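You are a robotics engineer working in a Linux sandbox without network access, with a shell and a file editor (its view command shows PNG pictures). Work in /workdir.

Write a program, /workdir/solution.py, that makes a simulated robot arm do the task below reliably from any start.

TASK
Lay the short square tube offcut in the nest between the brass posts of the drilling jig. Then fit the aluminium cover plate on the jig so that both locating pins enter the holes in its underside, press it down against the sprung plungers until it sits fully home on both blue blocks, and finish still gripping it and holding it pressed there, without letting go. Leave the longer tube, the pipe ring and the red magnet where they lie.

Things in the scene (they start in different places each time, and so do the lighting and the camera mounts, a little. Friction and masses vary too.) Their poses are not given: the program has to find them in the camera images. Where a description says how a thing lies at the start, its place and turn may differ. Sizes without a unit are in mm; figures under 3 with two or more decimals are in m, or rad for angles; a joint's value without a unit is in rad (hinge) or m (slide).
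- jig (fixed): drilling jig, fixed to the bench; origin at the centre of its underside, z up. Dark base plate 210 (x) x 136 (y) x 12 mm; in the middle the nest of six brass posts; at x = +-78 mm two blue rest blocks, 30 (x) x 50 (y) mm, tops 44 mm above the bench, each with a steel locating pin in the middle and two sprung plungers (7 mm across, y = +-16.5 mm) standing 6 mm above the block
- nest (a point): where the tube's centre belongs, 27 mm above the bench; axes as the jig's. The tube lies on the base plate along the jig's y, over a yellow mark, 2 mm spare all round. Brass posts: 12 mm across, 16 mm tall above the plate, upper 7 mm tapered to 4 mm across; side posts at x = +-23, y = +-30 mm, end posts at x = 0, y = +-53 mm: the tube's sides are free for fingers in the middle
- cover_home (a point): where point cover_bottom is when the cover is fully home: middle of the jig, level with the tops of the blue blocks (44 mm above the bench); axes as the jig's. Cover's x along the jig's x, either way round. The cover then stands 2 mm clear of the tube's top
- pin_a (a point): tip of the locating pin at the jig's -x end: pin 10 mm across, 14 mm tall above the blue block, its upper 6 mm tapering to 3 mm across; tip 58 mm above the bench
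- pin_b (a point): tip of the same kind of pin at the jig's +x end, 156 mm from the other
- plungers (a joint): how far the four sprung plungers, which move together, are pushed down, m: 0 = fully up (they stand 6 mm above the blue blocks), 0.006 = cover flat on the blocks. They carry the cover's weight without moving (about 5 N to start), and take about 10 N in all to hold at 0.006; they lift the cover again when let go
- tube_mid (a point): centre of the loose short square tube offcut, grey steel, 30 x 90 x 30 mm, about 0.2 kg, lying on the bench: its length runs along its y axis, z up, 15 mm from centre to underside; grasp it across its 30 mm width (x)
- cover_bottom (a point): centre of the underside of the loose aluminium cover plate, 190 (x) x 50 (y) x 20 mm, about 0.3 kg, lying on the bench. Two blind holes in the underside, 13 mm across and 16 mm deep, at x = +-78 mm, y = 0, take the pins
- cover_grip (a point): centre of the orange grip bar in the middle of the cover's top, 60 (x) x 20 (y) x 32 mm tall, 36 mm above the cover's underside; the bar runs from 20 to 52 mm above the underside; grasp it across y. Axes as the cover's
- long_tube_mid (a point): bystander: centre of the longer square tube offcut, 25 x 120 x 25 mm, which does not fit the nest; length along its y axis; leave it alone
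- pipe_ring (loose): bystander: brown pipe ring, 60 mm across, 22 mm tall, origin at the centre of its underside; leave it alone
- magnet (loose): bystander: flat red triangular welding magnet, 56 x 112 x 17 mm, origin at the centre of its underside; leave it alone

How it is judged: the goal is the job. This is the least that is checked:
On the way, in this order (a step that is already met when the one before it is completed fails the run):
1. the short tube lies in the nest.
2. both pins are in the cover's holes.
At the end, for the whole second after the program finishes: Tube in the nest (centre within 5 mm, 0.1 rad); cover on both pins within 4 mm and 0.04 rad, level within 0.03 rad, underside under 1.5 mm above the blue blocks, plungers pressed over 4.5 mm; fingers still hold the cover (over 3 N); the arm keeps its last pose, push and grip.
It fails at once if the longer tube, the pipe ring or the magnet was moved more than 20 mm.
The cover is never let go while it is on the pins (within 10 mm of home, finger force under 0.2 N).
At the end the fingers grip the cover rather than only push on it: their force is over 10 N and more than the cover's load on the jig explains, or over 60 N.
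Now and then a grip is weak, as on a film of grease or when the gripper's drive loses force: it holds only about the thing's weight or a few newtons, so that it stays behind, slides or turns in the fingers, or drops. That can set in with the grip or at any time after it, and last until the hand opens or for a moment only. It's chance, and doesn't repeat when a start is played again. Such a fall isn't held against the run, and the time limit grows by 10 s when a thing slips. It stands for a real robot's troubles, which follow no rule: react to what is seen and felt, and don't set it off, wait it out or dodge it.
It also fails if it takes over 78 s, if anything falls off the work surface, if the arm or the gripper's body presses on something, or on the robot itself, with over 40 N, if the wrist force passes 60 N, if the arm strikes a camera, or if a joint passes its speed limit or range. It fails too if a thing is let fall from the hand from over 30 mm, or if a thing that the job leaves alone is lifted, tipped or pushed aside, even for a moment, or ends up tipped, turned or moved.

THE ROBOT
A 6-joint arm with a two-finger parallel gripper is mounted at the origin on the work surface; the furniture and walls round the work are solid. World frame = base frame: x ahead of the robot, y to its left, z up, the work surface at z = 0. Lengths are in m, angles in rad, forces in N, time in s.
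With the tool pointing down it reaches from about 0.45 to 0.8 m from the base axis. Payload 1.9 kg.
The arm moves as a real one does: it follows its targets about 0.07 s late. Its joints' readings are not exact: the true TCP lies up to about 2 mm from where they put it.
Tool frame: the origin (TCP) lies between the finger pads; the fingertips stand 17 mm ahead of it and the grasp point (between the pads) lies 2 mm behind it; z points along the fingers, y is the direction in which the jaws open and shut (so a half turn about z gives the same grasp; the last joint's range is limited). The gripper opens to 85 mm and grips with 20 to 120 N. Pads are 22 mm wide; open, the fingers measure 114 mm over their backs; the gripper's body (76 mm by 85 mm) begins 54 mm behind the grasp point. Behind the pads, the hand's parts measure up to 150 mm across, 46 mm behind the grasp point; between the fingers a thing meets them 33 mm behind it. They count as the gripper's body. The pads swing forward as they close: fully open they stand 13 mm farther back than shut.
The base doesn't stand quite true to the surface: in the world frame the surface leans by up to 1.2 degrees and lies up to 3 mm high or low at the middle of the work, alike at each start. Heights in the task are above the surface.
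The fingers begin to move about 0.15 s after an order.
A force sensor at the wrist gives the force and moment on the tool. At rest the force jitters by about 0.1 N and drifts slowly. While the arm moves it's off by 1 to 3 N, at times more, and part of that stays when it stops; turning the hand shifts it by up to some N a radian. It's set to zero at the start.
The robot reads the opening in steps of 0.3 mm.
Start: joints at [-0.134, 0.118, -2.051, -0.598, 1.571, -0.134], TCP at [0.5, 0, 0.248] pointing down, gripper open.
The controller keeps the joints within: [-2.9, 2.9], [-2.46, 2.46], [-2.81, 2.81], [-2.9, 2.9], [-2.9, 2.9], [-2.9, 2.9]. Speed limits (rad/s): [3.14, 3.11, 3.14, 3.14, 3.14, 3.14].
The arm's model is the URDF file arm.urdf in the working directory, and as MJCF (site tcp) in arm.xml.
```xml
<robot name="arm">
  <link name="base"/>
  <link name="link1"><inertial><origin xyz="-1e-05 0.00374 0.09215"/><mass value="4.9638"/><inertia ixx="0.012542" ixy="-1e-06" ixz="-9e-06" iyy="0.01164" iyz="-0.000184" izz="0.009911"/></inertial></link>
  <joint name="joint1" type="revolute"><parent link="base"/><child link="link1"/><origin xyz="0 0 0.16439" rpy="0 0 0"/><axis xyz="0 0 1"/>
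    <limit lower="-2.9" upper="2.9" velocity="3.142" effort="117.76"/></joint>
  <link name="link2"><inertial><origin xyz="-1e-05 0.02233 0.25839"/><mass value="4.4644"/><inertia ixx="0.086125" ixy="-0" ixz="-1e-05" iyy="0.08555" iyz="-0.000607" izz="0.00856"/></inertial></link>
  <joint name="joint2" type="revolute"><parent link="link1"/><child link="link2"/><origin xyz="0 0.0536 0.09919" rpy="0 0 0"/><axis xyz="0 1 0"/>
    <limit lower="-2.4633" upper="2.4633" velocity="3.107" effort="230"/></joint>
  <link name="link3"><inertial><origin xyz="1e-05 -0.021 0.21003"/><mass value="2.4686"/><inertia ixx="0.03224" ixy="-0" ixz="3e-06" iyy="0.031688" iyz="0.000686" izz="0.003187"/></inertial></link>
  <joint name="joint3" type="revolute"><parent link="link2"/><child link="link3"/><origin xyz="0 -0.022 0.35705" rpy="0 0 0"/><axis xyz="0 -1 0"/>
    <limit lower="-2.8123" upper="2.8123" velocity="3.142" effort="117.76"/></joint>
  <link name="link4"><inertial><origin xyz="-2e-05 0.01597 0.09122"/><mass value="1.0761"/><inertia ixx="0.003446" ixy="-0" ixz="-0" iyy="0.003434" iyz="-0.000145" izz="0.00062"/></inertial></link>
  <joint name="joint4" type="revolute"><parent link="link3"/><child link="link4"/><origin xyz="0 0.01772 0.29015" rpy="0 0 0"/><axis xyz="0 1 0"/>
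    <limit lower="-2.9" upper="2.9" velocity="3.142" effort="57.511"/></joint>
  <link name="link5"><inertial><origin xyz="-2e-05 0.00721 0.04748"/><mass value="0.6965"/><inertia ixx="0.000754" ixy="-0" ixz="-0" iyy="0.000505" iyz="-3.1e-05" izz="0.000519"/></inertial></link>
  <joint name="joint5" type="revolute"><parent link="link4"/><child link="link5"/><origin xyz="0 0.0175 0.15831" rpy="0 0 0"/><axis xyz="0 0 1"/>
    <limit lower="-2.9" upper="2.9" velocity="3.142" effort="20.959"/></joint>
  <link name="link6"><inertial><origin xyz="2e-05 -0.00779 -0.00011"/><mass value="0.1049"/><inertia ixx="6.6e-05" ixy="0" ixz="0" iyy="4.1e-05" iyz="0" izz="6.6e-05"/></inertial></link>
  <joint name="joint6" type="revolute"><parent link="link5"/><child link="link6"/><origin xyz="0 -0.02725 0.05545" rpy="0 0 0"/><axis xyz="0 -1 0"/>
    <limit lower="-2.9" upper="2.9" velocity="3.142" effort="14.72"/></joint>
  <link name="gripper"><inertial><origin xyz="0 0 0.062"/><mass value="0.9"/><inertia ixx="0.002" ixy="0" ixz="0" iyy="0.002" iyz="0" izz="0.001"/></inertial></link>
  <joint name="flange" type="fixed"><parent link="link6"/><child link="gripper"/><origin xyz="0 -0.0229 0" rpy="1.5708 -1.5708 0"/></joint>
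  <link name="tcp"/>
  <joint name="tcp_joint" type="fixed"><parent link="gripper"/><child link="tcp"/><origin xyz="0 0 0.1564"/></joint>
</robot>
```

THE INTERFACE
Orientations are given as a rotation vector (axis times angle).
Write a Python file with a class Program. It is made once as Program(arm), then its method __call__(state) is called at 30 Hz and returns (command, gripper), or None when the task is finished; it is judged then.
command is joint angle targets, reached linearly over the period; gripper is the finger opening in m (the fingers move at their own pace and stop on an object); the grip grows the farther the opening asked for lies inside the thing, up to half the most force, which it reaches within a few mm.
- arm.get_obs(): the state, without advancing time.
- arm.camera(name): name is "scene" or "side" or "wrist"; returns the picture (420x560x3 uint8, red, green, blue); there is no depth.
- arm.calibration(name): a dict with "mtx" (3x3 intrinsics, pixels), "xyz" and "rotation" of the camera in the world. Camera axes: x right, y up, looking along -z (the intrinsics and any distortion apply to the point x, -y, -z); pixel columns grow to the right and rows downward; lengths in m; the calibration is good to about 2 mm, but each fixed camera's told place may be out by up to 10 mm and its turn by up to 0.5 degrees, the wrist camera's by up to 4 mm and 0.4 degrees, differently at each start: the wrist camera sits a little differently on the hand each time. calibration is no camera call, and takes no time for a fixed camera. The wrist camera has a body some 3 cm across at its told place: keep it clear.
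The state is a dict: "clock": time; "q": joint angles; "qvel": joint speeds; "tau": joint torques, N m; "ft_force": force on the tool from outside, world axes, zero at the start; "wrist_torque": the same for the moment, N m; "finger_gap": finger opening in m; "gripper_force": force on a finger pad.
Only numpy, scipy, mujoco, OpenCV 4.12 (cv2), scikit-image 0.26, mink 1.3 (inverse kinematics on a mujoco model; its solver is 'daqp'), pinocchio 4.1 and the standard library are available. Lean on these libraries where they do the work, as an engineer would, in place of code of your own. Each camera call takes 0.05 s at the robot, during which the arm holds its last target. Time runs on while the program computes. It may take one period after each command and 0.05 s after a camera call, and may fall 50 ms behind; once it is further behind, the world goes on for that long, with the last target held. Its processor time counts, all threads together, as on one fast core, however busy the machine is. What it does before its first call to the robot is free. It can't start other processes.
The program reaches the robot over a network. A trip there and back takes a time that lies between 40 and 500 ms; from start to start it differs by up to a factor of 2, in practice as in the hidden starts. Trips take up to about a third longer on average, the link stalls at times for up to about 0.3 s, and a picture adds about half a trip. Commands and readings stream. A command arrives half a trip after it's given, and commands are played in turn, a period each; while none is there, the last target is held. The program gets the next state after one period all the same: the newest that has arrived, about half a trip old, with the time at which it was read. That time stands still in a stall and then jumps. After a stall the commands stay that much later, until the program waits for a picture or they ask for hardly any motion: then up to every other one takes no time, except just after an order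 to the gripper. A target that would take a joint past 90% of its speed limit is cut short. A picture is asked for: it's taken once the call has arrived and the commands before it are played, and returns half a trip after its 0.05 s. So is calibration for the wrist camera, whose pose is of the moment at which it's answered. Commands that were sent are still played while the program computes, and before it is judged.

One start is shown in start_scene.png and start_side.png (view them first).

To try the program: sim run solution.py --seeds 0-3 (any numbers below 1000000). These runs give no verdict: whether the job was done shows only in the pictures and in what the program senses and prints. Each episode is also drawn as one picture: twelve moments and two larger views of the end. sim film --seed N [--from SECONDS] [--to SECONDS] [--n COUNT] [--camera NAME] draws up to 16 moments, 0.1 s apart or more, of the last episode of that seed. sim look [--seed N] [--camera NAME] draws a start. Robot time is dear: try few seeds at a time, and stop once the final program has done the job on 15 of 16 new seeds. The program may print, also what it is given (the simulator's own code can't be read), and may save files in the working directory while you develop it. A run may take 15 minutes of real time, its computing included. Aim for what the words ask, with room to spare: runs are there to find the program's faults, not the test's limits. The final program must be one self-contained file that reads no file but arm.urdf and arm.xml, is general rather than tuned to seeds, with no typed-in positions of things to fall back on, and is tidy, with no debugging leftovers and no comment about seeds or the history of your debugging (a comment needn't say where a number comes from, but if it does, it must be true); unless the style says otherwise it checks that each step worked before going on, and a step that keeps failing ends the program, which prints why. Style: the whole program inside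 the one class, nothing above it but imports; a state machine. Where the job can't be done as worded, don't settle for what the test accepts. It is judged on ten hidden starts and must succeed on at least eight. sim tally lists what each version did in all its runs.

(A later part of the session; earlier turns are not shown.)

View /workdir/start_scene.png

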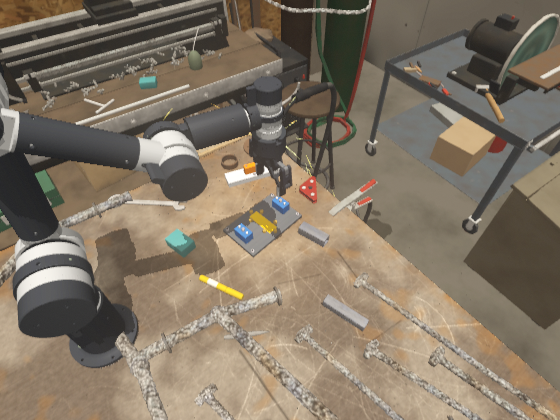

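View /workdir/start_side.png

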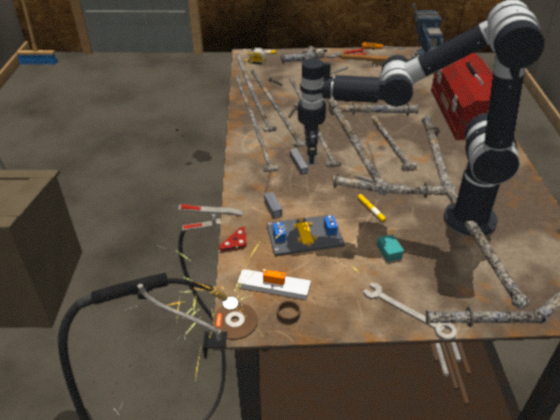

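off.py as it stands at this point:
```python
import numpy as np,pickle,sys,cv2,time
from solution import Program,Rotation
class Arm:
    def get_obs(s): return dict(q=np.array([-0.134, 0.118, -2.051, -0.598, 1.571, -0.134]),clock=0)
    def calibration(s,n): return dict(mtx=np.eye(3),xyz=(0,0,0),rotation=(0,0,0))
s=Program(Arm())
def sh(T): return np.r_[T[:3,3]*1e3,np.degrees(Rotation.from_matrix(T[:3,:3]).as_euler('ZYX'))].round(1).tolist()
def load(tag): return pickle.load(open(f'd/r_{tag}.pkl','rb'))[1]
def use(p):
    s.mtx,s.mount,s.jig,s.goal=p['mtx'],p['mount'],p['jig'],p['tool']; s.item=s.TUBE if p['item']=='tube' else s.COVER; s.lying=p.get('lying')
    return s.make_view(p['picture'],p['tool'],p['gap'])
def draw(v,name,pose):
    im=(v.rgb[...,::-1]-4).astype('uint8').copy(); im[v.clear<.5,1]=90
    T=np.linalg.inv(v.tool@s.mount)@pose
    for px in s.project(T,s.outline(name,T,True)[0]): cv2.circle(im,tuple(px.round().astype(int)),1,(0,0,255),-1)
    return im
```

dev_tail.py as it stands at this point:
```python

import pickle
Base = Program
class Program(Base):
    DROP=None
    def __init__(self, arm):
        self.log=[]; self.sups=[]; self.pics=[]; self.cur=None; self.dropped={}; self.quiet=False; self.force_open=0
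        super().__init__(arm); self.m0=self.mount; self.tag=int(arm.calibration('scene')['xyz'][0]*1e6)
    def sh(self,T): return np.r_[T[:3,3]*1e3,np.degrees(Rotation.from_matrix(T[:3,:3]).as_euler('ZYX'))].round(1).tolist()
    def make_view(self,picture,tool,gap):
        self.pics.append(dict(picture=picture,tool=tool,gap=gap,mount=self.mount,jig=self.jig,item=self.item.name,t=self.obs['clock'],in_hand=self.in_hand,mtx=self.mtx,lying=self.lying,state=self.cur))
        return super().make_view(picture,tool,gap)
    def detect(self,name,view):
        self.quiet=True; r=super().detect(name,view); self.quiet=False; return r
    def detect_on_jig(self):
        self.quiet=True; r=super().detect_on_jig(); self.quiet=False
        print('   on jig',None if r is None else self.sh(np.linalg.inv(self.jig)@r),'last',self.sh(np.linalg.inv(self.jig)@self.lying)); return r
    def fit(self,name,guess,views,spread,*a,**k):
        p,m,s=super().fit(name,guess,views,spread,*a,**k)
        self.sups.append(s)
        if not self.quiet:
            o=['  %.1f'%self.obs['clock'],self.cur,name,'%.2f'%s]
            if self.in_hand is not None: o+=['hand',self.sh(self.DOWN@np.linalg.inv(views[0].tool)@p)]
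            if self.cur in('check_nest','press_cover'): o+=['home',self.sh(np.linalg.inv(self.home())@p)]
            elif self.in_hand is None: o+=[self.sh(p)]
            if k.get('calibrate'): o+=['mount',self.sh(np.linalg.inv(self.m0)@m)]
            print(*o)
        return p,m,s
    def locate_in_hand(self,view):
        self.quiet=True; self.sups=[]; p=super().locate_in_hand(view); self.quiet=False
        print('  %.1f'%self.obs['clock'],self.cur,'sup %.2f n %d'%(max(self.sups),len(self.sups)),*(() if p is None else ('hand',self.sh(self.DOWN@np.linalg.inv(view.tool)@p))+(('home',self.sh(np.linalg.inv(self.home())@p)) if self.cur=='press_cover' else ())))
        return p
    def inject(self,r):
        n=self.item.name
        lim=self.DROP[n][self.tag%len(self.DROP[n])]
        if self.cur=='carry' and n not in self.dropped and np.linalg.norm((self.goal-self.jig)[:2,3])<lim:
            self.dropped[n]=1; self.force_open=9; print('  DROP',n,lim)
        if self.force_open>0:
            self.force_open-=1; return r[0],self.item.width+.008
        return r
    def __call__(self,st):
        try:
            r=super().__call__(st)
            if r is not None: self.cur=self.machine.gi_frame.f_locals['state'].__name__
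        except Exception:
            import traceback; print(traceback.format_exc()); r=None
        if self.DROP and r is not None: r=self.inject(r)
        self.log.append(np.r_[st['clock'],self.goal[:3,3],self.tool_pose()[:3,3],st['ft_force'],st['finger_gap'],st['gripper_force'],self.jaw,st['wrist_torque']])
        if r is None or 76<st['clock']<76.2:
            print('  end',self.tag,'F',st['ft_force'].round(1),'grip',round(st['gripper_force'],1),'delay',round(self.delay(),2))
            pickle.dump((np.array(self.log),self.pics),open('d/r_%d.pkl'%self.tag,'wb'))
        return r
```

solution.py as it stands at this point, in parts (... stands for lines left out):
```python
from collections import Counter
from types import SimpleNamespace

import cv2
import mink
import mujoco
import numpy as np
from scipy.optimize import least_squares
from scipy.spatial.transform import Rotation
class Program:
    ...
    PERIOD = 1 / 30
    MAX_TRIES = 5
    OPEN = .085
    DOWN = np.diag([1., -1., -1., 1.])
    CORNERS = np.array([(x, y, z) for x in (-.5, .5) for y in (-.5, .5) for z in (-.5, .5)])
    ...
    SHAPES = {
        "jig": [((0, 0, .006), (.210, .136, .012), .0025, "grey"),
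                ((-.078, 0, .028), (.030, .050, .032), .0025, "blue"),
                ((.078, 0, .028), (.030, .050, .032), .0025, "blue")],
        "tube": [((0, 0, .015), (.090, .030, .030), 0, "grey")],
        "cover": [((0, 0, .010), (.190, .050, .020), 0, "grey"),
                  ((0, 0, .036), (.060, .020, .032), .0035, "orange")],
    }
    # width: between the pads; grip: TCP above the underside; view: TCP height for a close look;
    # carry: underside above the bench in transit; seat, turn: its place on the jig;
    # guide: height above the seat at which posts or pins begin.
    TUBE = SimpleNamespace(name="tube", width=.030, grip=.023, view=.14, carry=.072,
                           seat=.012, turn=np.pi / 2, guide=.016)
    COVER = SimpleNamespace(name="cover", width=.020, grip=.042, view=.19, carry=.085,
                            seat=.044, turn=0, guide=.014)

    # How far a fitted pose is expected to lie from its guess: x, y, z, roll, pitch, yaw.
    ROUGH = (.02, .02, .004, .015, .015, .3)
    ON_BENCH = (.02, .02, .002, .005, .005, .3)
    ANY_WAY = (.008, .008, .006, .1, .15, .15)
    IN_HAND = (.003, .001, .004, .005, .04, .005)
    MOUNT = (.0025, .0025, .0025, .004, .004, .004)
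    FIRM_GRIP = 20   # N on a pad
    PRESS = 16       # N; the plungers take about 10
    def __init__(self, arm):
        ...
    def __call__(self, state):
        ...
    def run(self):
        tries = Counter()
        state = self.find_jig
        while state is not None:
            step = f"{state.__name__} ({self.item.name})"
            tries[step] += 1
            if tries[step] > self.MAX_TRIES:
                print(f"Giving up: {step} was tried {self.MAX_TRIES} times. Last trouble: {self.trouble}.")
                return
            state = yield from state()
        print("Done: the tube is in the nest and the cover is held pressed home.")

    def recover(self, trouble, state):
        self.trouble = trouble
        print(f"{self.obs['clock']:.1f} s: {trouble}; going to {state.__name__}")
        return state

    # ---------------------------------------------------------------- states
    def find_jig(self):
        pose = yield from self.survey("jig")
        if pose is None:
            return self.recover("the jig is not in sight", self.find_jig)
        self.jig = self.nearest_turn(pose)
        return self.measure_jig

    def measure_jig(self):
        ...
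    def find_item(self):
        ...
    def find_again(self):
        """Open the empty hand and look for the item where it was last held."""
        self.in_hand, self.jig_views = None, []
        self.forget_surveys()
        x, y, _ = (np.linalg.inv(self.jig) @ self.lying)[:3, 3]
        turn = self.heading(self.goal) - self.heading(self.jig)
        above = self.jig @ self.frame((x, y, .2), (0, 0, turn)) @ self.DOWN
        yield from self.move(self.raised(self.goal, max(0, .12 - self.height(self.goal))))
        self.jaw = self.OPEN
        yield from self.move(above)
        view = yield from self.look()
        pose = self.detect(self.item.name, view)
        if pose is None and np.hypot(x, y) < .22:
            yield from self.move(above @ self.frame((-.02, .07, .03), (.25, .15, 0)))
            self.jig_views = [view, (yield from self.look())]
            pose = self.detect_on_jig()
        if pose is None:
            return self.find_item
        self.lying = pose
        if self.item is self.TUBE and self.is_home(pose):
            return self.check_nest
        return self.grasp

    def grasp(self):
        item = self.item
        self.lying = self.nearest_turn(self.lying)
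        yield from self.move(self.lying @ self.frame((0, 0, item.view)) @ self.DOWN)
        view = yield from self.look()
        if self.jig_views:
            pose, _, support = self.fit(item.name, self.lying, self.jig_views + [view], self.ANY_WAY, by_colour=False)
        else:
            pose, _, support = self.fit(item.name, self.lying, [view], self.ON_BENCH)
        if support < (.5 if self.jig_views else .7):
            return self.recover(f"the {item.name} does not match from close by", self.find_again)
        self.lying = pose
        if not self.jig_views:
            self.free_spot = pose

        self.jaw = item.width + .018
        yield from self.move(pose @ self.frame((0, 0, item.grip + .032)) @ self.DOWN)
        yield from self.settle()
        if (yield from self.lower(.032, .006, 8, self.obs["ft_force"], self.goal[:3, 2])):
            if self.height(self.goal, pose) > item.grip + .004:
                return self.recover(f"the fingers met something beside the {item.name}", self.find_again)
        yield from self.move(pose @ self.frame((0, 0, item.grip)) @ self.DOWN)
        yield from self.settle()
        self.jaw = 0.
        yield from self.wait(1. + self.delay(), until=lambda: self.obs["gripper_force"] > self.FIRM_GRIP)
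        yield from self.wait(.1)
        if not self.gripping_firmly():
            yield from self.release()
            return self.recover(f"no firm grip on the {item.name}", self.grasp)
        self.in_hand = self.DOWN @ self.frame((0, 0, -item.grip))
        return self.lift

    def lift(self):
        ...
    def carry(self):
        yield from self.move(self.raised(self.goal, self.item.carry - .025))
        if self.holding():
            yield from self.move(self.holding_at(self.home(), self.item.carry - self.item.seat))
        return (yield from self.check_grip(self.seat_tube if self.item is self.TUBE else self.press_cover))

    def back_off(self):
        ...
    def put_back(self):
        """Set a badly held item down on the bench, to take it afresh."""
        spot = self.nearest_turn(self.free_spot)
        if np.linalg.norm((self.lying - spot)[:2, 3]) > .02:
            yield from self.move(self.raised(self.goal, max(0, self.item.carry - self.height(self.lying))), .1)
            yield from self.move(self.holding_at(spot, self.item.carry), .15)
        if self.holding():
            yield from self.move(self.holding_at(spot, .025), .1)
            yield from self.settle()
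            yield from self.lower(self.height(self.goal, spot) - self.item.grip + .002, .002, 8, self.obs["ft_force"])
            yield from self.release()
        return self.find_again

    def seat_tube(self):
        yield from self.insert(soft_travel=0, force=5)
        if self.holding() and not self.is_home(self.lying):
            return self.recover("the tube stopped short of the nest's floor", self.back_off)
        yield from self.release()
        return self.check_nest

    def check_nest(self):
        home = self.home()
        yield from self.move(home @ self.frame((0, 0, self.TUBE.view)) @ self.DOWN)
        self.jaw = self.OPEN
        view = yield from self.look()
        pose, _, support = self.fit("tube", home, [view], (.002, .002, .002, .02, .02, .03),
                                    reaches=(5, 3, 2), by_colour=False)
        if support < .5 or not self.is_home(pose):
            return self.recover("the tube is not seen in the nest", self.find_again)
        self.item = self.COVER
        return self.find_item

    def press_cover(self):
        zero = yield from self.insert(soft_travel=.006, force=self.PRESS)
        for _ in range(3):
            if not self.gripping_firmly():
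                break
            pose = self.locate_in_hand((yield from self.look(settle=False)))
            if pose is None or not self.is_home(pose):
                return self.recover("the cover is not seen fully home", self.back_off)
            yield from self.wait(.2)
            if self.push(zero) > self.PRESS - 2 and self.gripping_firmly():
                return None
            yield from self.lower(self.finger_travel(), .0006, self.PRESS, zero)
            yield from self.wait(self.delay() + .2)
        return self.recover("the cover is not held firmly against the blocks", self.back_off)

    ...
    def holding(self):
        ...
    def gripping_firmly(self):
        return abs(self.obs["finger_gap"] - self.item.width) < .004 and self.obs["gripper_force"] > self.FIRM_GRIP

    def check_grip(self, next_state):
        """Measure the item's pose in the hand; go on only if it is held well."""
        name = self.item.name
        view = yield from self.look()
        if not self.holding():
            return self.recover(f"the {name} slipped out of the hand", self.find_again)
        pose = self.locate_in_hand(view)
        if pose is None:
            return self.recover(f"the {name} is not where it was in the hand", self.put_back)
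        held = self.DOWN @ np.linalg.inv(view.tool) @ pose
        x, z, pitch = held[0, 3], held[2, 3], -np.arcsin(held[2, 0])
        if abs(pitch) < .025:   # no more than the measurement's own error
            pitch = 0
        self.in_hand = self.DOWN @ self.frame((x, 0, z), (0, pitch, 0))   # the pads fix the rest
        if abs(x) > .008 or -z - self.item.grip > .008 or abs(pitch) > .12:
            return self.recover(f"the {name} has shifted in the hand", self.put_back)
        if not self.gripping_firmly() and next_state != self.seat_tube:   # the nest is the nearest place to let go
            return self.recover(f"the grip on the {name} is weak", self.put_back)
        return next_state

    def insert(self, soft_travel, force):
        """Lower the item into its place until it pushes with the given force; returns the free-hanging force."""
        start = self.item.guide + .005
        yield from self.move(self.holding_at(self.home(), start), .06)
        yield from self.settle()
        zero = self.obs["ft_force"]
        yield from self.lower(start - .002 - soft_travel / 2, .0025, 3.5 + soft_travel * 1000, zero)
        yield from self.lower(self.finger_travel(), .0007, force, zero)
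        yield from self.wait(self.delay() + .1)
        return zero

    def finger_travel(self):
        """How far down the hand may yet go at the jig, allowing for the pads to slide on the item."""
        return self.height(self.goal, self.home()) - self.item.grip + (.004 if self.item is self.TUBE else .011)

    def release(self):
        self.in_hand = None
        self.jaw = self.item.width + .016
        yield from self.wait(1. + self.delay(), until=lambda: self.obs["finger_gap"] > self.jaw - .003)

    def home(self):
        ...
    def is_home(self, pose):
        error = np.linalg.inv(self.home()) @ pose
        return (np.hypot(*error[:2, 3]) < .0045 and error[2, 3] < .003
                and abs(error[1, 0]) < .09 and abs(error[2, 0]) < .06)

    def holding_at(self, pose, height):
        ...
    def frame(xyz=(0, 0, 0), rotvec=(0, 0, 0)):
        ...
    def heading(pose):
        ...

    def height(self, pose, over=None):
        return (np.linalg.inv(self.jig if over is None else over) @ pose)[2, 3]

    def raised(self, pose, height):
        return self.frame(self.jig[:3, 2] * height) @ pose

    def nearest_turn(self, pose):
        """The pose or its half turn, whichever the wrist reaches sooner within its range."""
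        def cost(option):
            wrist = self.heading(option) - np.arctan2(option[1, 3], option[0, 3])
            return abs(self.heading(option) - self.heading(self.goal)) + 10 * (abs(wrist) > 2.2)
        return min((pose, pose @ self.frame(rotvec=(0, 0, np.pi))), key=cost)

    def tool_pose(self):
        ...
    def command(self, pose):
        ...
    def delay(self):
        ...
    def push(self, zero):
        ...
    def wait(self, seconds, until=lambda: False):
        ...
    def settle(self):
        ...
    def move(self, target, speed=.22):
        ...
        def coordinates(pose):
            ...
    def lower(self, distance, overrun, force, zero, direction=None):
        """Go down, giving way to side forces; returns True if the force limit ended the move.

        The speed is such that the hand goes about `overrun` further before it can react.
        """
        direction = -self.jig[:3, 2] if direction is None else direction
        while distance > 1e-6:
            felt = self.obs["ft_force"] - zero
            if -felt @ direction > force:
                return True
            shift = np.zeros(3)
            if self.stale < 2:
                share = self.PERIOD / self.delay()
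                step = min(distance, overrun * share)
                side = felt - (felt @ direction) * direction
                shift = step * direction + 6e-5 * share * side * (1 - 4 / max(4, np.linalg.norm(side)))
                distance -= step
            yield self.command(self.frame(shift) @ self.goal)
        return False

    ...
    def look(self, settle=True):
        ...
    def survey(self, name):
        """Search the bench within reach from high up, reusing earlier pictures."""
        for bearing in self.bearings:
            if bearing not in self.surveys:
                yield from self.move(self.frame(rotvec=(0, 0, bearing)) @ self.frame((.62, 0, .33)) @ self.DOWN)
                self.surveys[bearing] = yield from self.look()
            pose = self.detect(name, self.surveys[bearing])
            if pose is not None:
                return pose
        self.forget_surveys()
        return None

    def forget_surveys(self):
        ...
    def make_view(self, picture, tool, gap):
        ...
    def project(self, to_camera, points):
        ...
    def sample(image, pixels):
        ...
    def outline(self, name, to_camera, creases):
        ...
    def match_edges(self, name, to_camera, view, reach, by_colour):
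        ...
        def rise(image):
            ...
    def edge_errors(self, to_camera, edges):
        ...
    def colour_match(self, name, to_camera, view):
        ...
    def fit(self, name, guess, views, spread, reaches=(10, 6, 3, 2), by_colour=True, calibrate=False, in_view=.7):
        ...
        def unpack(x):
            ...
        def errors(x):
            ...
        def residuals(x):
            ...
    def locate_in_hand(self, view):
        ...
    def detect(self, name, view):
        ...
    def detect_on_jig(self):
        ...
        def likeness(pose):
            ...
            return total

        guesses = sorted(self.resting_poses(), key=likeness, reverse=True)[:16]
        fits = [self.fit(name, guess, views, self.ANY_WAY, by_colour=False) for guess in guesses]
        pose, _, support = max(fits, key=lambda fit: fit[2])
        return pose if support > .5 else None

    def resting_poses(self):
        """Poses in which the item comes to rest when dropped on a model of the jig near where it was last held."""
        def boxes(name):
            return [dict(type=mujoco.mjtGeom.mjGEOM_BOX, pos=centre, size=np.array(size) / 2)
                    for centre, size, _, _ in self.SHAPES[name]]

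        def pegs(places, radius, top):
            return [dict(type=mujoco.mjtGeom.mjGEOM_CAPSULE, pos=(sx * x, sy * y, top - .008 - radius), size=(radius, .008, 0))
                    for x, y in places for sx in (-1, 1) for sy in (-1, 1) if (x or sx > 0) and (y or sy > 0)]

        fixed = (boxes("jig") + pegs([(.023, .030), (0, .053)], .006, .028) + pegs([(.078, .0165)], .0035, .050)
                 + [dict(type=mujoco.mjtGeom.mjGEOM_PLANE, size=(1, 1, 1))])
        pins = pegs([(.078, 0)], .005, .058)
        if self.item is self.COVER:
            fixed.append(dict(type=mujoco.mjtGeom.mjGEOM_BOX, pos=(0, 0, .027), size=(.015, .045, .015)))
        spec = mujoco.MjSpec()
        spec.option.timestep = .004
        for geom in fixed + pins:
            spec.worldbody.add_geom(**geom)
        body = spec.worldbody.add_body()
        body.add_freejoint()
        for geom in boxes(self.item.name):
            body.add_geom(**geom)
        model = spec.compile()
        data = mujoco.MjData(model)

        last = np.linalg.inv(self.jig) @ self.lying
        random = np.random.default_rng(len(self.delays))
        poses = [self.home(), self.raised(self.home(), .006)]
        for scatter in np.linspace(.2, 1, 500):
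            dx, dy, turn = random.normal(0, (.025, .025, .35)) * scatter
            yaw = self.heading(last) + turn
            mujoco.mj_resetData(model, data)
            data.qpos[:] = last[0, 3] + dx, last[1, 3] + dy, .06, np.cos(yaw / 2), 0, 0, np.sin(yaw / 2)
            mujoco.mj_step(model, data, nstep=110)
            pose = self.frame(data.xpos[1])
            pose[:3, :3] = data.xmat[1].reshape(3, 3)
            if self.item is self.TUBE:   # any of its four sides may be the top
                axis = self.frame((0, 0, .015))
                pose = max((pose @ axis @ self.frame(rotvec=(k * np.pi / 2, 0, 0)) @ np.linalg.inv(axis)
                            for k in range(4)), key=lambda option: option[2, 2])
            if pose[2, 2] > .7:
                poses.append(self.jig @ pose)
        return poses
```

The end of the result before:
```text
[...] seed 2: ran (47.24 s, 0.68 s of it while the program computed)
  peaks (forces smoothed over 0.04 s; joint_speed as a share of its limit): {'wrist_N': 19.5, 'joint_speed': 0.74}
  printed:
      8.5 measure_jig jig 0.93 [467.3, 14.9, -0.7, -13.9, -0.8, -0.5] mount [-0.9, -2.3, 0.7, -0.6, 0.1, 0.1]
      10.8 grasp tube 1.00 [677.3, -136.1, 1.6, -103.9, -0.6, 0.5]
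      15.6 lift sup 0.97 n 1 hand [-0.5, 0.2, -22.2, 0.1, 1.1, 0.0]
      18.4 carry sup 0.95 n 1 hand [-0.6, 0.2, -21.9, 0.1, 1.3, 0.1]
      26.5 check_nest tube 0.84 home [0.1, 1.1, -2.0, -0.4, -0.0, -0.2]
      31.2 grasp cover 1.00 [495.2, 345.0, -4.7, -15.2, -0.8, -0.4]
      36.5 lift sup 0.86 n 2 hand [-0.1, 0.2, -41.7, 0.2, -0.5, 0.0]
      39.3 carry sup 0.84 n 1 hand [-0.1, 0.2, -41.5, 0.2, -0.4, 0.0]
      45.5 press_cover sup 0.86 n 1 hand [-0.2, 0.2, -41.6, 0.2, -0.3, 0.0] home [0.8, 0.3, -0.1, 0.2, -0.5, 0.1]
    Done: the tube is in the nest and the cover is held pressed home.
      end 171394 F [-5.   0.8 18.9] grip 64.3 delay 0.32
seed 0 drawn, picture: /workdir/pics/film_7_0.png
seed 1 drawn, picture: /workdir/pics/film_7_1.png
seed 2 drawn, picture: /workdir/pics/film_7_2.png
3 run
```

```bash
cd /workdir; python - <<'E'
s=open('solution.py').read()
def rep(a,b):
    global s
    assert s.count(a)==1,a
    s=s.replace(a,b)
rep("guide=.016)","guide=.016, high=.003, tilt=.06)")
rep("guide=.014)","guide=.014, high=.0015, tilt=.028)")
rep("posts or pins begin.\n","posts or pins begin; high, tilt: errors allowed when seated.\n")
rep("if abs(pitch) < .025:   # no more than the measurement's own error","if abs(pitch) < self.item.tilt:   # too small to tell from the measurement's own error")
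rep("error[2, 3] < .003\n","error[2, 3] < self.item.high\n")
rep("abs(error[2, 0]) < .06)","abs(error[2, 0]) < self.item.tilt)")
open('solution.py','w').write(s)
E
(cat solution.py dev_tail.py; echo "    DROP=dict(tube=[.1,.06,.03],cover=[.2,.12,.05,.02])") > dev.py; sim run dev.py --seeds 4-7
```

```text
seed 4: stopped at 57.36 s: the arm or the gripper's body pressed on something with over 40 N (gripper body on jig_c8) (57.36 s, 5.08 s of it while the program computed)
  peaks (forces smoothed over 0.04 s; joint_speed as a share of its limit): {'wrist_N': 39.11, 'joint_speed': 0.91}
  printed:
      8.8 measure_jig jig 0.94 [550.4, 41.2, 0.5, -14.0, -0.8, -0.4] mount [-0.4, 2.2, -1.6, -0.5, 0.2, 0.2]
      11.2 grasp tube 1.00 [584.7, -151.4, 1.7, -50.5, -0.9, -0.4]
      16.4 lift sup 0.98 n 1 hand [-0.7, -0.0, -23.1, 0.1, -0.0, 0.0]
      DROP tube 0.06
    18.9 s: the tube slipped out of the hand; going to find_again
       on jig [-11.7, -15.1, 20.9, -111.5, -2.2, -41.3] last [22.5, -37.2, 70.1, -78.6, 0.0, -0.4]
      27.1 grasp tube 0.68 [534.7, 29.3, 22.7, 54.4, 2.6, 40.5]
    29.1 s: the fingers met something beside the tube; going to find_again
       on jig [-11.8, -15.7, 22.6, 68.1, 1.9, 40.5] last [-12.0, -15.6, 22.2, 68.4, 2.5, 41.4]
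      36.7 grasp tube 0.76 [534.2, 29.1, 22.7, 54.4, 2.6, 40.7]
    38.8 s: the fingers met something beside the tube; going to find_again
       on jig [-12.3, -15.9, 21.9, 68.3, 2.3, 41.2] last [-12.4, -15.9, 22.2, 68.5, 2.5, 41.7]
      45.0 grasp tube 0.80 [534.2, 29.0, 22.6, 54.3, 2.4, 40.7]
    47.0 s: the fingers met something beside the tube; going to find_again
       on jig [7.4, -23.4, 24.2, 68.4, 2.0, -48.2] last [-12.5, -15.9, 22.2, 68.4, 2.3, 41.6]
      54.7 grasp tube 0.67 [552.1, 16.9, 26.5, 54.7, 2.8, -49.0]
seed 5: ran (51.7 s, 3.11 s of it while the program computed)
  peaks (forces smoothed over 0.04 s; joint_speed as a share of its limit): {'wrist_N': 17.57, 'joint_speed': 0.72}
  printed:
      7.8 measure_jig jig 0.95 [500.0, 91.6, -0.9, -7.1, -0.8, -0.5] mount [-1.9, 3.8, 0.9, -0.7, 0.3, 0.2]
      9.9 grasp tube 1.00 [677.4, -120.9, 1.9, -100.4, -0.3, 0.8]
      13.8 lift sup 0.93 n 1 hand [-0.5, 0.3, -23.3, 0.1, -0.3, 0.0]
      DROP tube 0.03
    16.5 s: the tube slipped out of the hand; going to find_again
       on jig [0.9, -1.4, 11.0, -88.4, -0.7, 1.7] last [12.0, -7.4, 71.2, -90.2, 0.0, -0.2]
      22.5 check_nest tube 0.90 home [0.9, 0.2, -2.2, 2.2, -0.2, 0.3]
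      26.6 grasp cover 0.99 [446.2, 324.1, -3.6, -15.4, -0.9, 0.1]
      31.0 lift sup 0.80 n 1 hand [-0.1, 0.0, -42.6, 0.2, -0.3, -0.0]
      DROP cover 0.05
    33.3 s: the cover slipped out of the hand; going to find_again
       on jig [-0.7, 0.6, 49.5, -0.0, 0.2, -0.3] last [-5.5, 32.8, 83.4, -1.0, 0.3, -0.0]
      39.2 grasp cover 0.86 [498.8, 92.8, 48.7, -7.1, -0.7, -0.7]
      43.7 lift sup 0.86 n 1 hand [-0.0, 0.2, -41.4, 0.3, -0.5, 0.1]
      45.6 carry sup 0.80 n 1 hand [0.0, 0.2, -41.4, 0.3, -0.6, 0.1]
      50.1 press_cover sup 0.87 n 1 hand [-0.3, 0.2, -41.4, 0.2, -0.1, 0.0] home [0.4, 0.4, -0.3, 0.2, -0.3, 0.1]
    Done: the tube is in the nest and the cover is held pressed home.
      end 186194 F [-4.9 -0.2 17.1] grip 63.5 delay 0.23
seed 6: stopped at 24.54 s: the force at the wrist passed 60 N (24.54 s, 1.47 s of it while the program computed)
  peaks (forces smoothed over 0.04 s; joint_speed as a share of its limit): {'wrist_N': 62.45, 'joint_speed': 0.72}
  printed:
      8.3 measure_jig jig 0.93 [483.7, 21.7, -1.2, -4.3, -0.7, -0.6] mount [-1.5, -0.3, 5.2, -0.2, 0.2, 0.2]
      10.2 grasp tube 0.99 [666.6, -120.4, 0.8, -75.9, -0.9, 0.7]
      14.3 lift sup 0.97 n 1 hand [-0.5, 0.0, -22.8, 0.1, 0.2, 0.0]
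      DROP tube 0.1
    16.9 s: the tube slipped out of the hand; going to find_again
       on jig [46.2, -26.6, 11.6, -83.0, -0.5, 0.7] last [65.3, -32.3, 70.9, -84.1, 0.0, -0.1]
      22.9 grasp tube 0.78 [527.8, -8.0, 11.2, -87.4, -0.8, 1.9]
    24.4 s: the fingers met something beside the tube; going to find_again
seed 7: stopped at 30.28 s: the force at the wrist passed 60 N (30.28 s, 1.93 s of it while the program computed)
  peaks (forces smoothed over 0.04 s; joint_speed as a share of its limit): {'wrist_N': 61.29, 'joint_speed': 0.9}
  printed:
      8.1 measure_jig jig 0.95 [506.9, -5.7, -0.4, -9.2, -0.7, -0.5] mount [1.3, 0.4, 3.0, -0.4, 0.1, 0.3]
      15.5 grasp tube 1.00 [499.0, -151.3, -0.5, -102.1, -0.6, 0.5]
      20.1 lift sup 0.95 n 1 hand [0.4, -0.1, -22.3, 0.1, -0.1, 0.0]
      DROP tube 0.06
    22.1 s: the tube slipped out of the hand; going to find_again
       on jig [13.8, -23.7, 21.7, -76.0, 0.0, 28.5] last [8.6, -40.9, 69.9, -90.9, -0.0, -0.3]
      28.2 grasp tube 0.56 [517.0, -34.6, 21.8, -85.3, -2.0, 29.3]
    30.2 s: the fingers met something beside the tube; going to find_again
seed 4 drawn, picture: /workdir/pics/film_11_4.png
seed 5 drawn, picture: /workdir/pics/film_11_5.png
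seed 6 drawn, picture: /workdir/pics/film_11_6.png
seed 7 drawn, picture: /workdir/pics/film_11_7.png
4 run
```

```bash
cd /workdir; sim film --seed 4 --from 19 --to 30 --n 8 --camera wrist; sim film --seed 6 --from 19 --to 24.5 --n 8 --camera wrist; sim film --seed 7 --from 24 --to 30.2 --n 8 --camera wrist
```

View /workdir/pics/film_11_4.png

View /workdir/pics/film_11_6.png

View /workdir/pics/film_11_7.png

```text
picture: /workdir/pics/part_0_4.png
picture: /workdir/pics/part_1_6.png
picture: /workdir/pics/part_2_7.png
```

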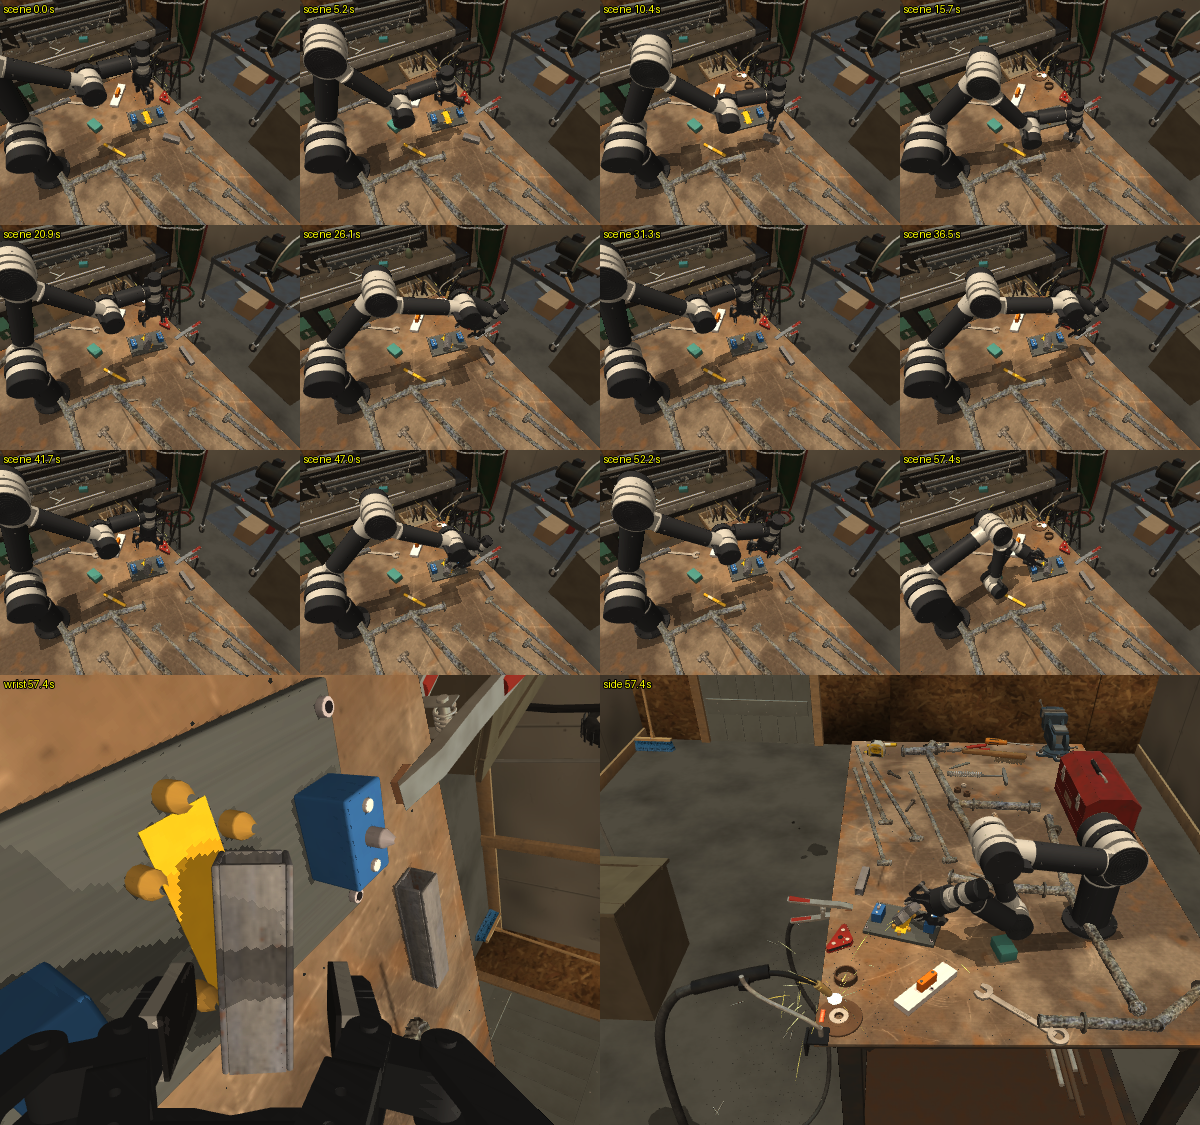

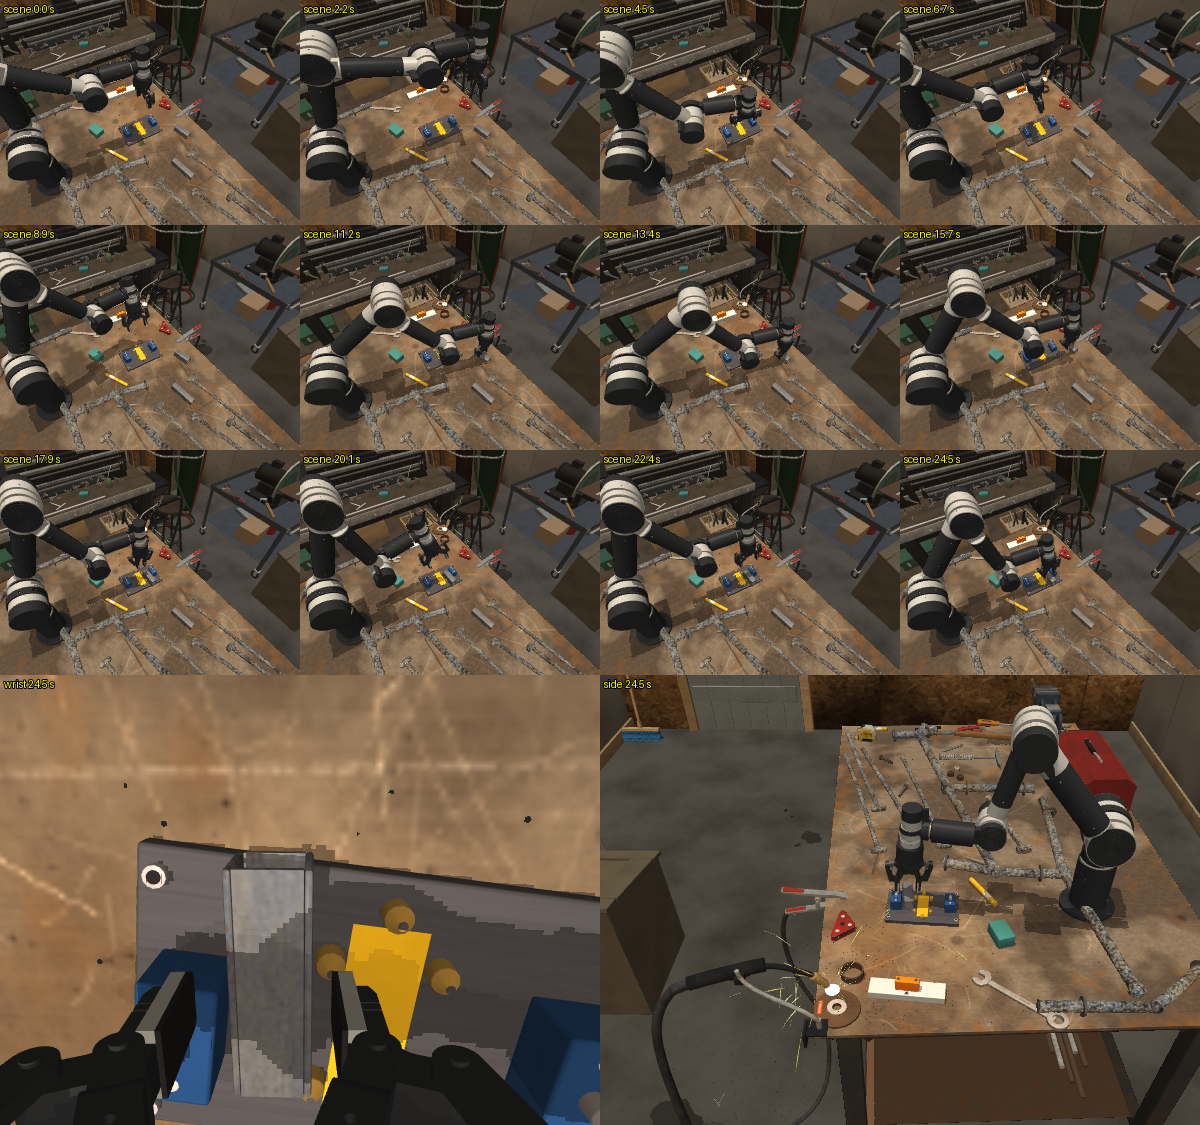

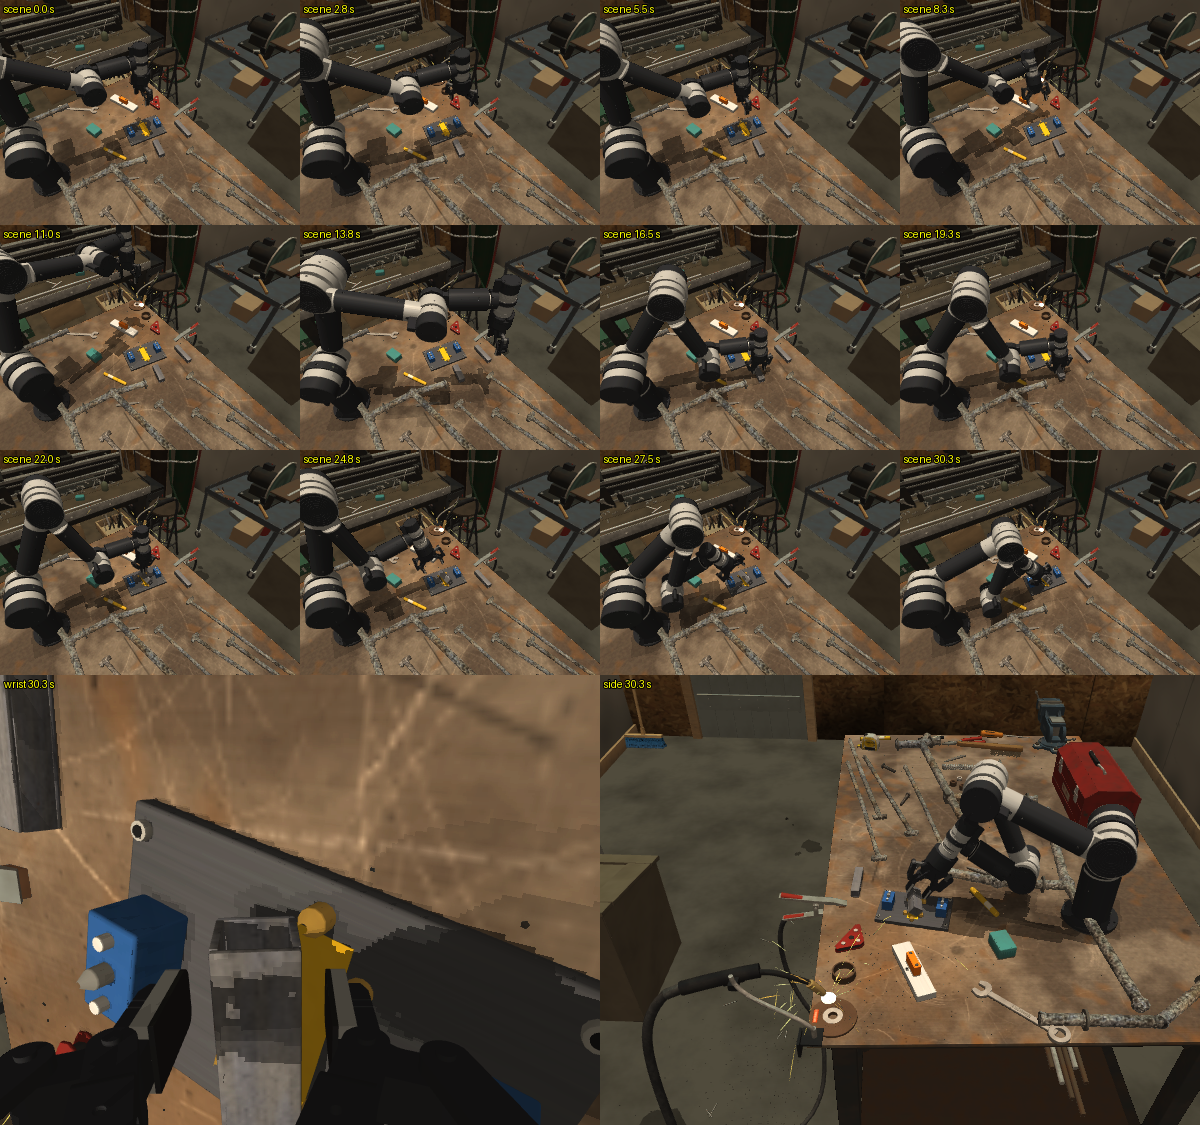

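```bash
cd /workdir; python - <<'E'
s=open('solution.py').read()
def rep(a,b):
    global s
    assert s.count(a)==1,a
    s=s.replace(a,b)
def between(a,b,new):
    global s
    i=s.index(a); j=s.index(b,i) if b else len(s)
    s=s[:i]+new+s[j:]
rep("from collections import Counter\n","from collections import Counter\nfrom itertools import product\n")
rep("carry=.085","carry=.092")
between('                print(f"Giving up','    def recover','''                return self.give_up(f"{step} was tried {self.MAX_TRIES} times; last trouble: {self.trouble}")
            state = yield from state()

    @staticmethod
    def give_up(reason):
        print(f"Giving up: {reason}.")

''')
rep('''self.gripping_firmly():
                return None
''','''self.gripping_firmly():
                print("Done: the tube is in the nest and the cover is held pressed home.")
                return None
''')
between("        self.jaw = item.width + .018\n","    def lift",'''        plan = self.plan_grasp(pose)
        if plan is None:
            return self.give_up(f"the {item.name} lies where the fingers cannot get round it")
        tool, in_hand, self.jaw = plan
        yield from self.move(tool @ self.frame((0, 0, -.03)))
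        yield from self.settle()
        yield from self.lower(.03, .002 if self.jig_views else .004, 6, self.obs["ft_force"], tool[:3, 2])
        if np.linalg.norm((self.goal - tool)[:3, 3]) > .003:
            return self.recover(f"the fingers met something beside the {item.name}", self.find_again)
        yield from self.settle()
        self.jaw = 0.
        yield from self.wait(1. + self.delay(), until=self.gripping_firmly)
        yield from self.wait(.1)
        if not self.gripping_firmly():
            yield from self.release()
            return self.recover(f"no firm grip on the {item.name}", self.grasp)
        self.in_hand = in_hand
        return self.lift

''')
between("        if self.holding():\n            yield from self.move(self.holding_at(spot, .025)","    def seat_tube",'''        zero = self.obs["ft_force"]
        yield from self.lower(self.height(self.goal, spot) - self.item.grip - .022, .008, 8, zero)
        yield from self.lower(self.height(self.goal, spot) - self.item.grip + .002, .003, 6, zero)
        if not self.holding():
            return self.recover(f"the {self.item.name} slipped out of the hand", self.find_again)
        yield from self.release()
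        self.lying, self.jig_views = spot, []
        return self.grasp

''')
rep('''return abs(self.obs["finger_gap"] - self.item.width) < .004 and self.obs["gripper_force"] > self.FIRM_GRIP''','''return self.holding() and self.obs["gripper_force"] > self.FIRM_GRIP''')
rep('''        if pose is None:
            return self.recover(f"the {name} is not where it was in the hand", self.put_back)''','''        if pose is None or self.obs["finger_gap"] > self.item.width + .003:
            return self.recover(f"the {name} does not lie square in the hand", self.put_back)''')
rep('f"the {name} has shifted in the hand"','f"the {name} is off centre in the hand"')
between("        start = self.item.guide + .005\n","        yield from self.lower(self.finger_travel(), .0007",'''        hover, entry = self.item.carry - self.item.seat, self.item.guide + .004
        yield from self.move(self.holding_at(self.home(), hover))
        zero = self.obs["ft_force"]
        if not (yield from self.lower(hover - entry, .008, 8, zero)):
            yield from self.lower(entry - .002 - soft_travel / 2, .003, force / 2 + 1, zero)
''')
rep('''        self.jaw = self.item.width + .016
''','''        self.jaw = max(self.item.width, self.obs["finger_gap"]) + .012
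''')
rep('''        """Go down, giving way to side forces; returns True if the force limit ended the move.
''','''        """Go down, giving way to side forces; returns True if the force limit or a lost item ended the move.
''')
rep("if -felt @ direction > force:","if -felt @ direction > force or self.in_hand is not None and not self.holding():")
rep("(.62, 0, .33)","(.61, 0, .36)")
between("    def resting_poses",None,'''    # ---------------------------------------------------------------- contact model of the jig

    def contact_model(self, boxes):
        """A MuJoCo model of the bench and jig, in the jig's frame, with one free body made of the given boxes."""
        kind = mujoco.mjtGeom
        spec = mujoco.MjSpec()
        spec.option.timestep = .004
        spec.worldbody.add_geom(type=kind.mjGEOM_PLANE, size=(1, 1, 1))
        fixed = [box[:2] for box in self.SHAPES["jig"]]
        if self.item is self.COVER:
            fixed.append(((0, 0, .027), (.030, .090, .030)))   # the tube in its nest
        body = spec.worldbody.add_body()
        body.add_freejoint()
        for parent, parts in ((spec.worldbody, fixed), (body, boxes)):
            for centre, size in parts:
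                parent.add_geom(type=kind.mjGEOM_BOX, pos=centre, size=np.array(size) / 2)
        for x, y, radius, top in self.PEGS:
            for place in set(product((-x, x), (-y, y))):
                spec.worldbody.add_geom(type=kind.mjGEOM_CAPSULE, pos=(*place, top - .008 - radius),
                                        size=(radius, .008, 0))
        model = spec.compile()
        return model, mujoco.MjData(model)

    @staticmethod
    def free_joint(pose):
        return np.r_[pose[:3, 3], Rotation.from_matrix(pose[:3, :3]).as_quat(scalar_first=True)]

    def plan_grasp(self, pose):
        """The most central grasp that keeps the hand clear of the jig: tool pose, item in the hand, opening."""
        item = self.item
        roll = np.arctan2(pose[2, 1], pose[2, 2])
        if item is self.TUBE:   # a tube that lies on its edge is taken across its corners
            skew = roll - np.clip(roll, -.25, .25)
            pose = self.rolled(pose, -skew)
            width, reach = item.width * (np.cos(skew) + abs(np.sin(skew))), .03
        else:
            width, reach = item.width, .01
        if pose[2, 2] < np.cos(.55):
            return None
        options = sorted(product(np.linspace(-reach, reach, 9), (0, .004, .007, .012)),
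                         key=lambda option: abs(option[0]) + 2 * option[1])
        hands = []
        for gap in (width + .018, width + .009):
            hand = [((0, side * (gap / 2 + .007), -.002), (.025, .017, .042)) for side in (-1, 1)]
            hand += [((0, 0, -.050), (.040, gap + .068, .034)), ((0, 0, -.096), (.078, .087, .080))]
            hands.append((gap, *self.contact_model(hand)))
        for (along, higher), (gap, model, data) in product(options, hands):
            grasp = self.frame((along, 0, item.grip + higher)) @ self.DOWN
            for back in (0, .01, .02, .03):
                data.qpos[:] = self.free_joint(np.linalg.inv(self.jig) @ pose @ grasp @ self.frame((0, 0, -back)))
                mujoco.mj_forward(model, data)
                if data.ncon:
                    break
            else:
                return pose @ grasp, np.linalg.inv(grasp), gap
        return None

    def rolled(self, pose, angle):
        """The tube's pose after a turn about its own axis."""
        return pose @ self.frame((0, 0, .015), (angle, 0, 0)) @ self.frame((0, 0, -.015))

    def resting_poses(self):
        """Poses in which the item comes to rest when dropped on the jig near where it was last held."""
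        model, data = self.contact_model([box[:2] for box in self.SHAPES[self.item.name]])
        last = np.linalg.inv(self.jig) @ self.lying
        random = np.random.default_rng(len(self.delays))
        poses = [self.home(), self.raised(self.home(), .006)]
        for scatter in np.linspace(.2, 1, 500):
            dx, dy, turn = random.normal(0, (.025, .025, .35)) * scatter
            mujoco.mj_resetData(model, data)
            data.qpos[:] = self.free_joint(self.frame((last[0, 3] + dx, last[1, 3] + dy, .06),
                                                      (0, 0, self.heading(last) + turn)))
            mujoco.mj_step(model, data, nstep=110)
            pose = self.frame(data.xpos[1])
            pose[:3, :3] = data.xmat[1].reshape(3, 3)
            if self.item is self.TUBE:   # any of its four sides may be the top
                pose = max((self.rolled(pose, k * np.pi / 2) for k in range(4)), key=lambda option: option[2, 2])
            if pose[2, 2] > .65:
                poses.append(self.jig @ pose)
        return poses
''')
rep('''    # width: between''','''    # The jig's posts, plungers and pins, mirrored in x and y: x, y, radius, top.
    PEGS = ((.023, .030, .006, .028), (0, .053, .006, .028), (.078, .0165, .0035, .050), (.078, 0, .005, .058))
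    # width: between''')
# keep the hand upright while looking at a tilted item
rep('''        yield from self.move(self.lying @ self.frame((0, 0, item.view)) @ self.DOWN)
        view = yield from self.look()
        if self.jig_views:''','''        yield from self.move(self.above(self.lying, item.view))
        view = yield from self.look()
        if self.jig_views:''')
between("        x, y, _ = (np.linalg.inv(self.jig) @ self.lying)","        yield from self.move(self.raised(self.goal, max(0, .12",'''        above = self.above(self.nearest_turn(self.lying), .18)
''')
rep("np.hypot(x, y) < .22","np.linalg.norm((self.lying - self.jig)[:2, 3]) < .22")
rep("yield from self.move(home @ self.frame((0, 0, self.TUBE.view)) @ self.DOWN)","yield from self.move(self.above(home, self.TUBE.view))")
rep('''    def nearest_turn(''','''    def above(self, pose, height):
        """The upright tool pose at a height above the given pose, turned as it is."""
        local = np.linalg.inv(self.jig) @ pose
        return self.jig @ self.frame(local[:3, 3] + (0, 0, height), (0, 0, self.heading(local))) @ self.DOWN

    def nearest_turn(''')
rep("self.above(self.nearest_turn(self.lying), .18)","self.above(self.nearest_turn(self.lying), .2 - self.height(self.lying))")
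open('solution.py','w').write(s)
d=open('dev_tail.py').read()
d=d.replace("        return super().make_view","        pickle.dump(self.pics[-1],open('d/p_%d_%02d.pkl'%(self.tag,len(self.pics)),'wb'))\n        return super().make_view")
d=d.replace("    def inject(","""    def plan_grasp(self,pose):
        r=super().plan_grasp(pose)
        if self.jig_views and r: print('   plan',self.sh(self.DOWN@r[1]),round(r[2],3))
        return r
    def inject(""").replace("int(arm.calibration('scene')['xyz'][0]*1e6)","int(arm.calibration('scene')['xyz'][0]*1e6); print('  tag',self.tag)")
open('dev_tail.py','w').write(d)
E
cat > t5.py <<'E'
from off import *
P=load(182211); v=use(P[7])
def T(a):
    M=np.eye(4);M[:3,3]=np.array(a[:3])/1e3;M[:3,:3]=Rotation.from_euler('ZYX',a[3:],degrees=True).as_matrix();return s.jig@M
for a in ([-11.7, -15.1, 20.9, -111.5, -2.2, -41.3],[46.2, -26.6, 11.6, -83.0, -0.5, 0.7],[13.8, -23.7, 21.7, -76.0, 0.0, 28.5],[100,-200,0,30,0,0],[0,0,12,90,0,0]):
    r=s.plan_grasp(T(a)); print(a,r and (sh(s.DOWN@r[1]),r[2]))
s.lying=T([10,-40,70,90,0,0]); s.delays=[]; R=s.resting_poses()[::4]; t=time.time(); print(np.mean([s.plan_grasp(p) is not None for p in R]),(time.time()-t)/len(R))
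s.item=s.COVER;s.lying=T([0,60,90,10,0,0]); R=s.resting_poses()[::4]; print(len(R),np.mean([s.plan_grasp(p) is not None for p in R]))
E
python t5.py
```

```text
[-11.7, -15.1, 20.9, -111.5, -2.2, -41.3] ([22.5, 0.0, -27.0, 0.0, 0.0, 0.0], np.float64(0.05816129503561704))
[46.2, -26.6, 11.6, -83.0, -0.5, 0.7] ([-22.5, 0.0, -23.0, 0.0, 0.0, 0.0], np.float64(0.048))
[13.8, -23.7, 21.7, -76.0, 0.0, 28.5] ([22.5, 0.0, -23.0, 0.0, 0.0, 0.0], np.float64(0.05458949547535387))
[100, -200, 0, 30, 0, 0] ([0.0, 0.0, -23.0, 0.0, 0.0, 0.0], np.float64(0.048))
[0, 0, 12, 90, 0, 0] ([0.0, 0.0, -23.0, 0.0, 0.0, 0.0], np.float64(0.048))
0.9603174603174603 0.004076917966206868
34 0.7352941176470589
```

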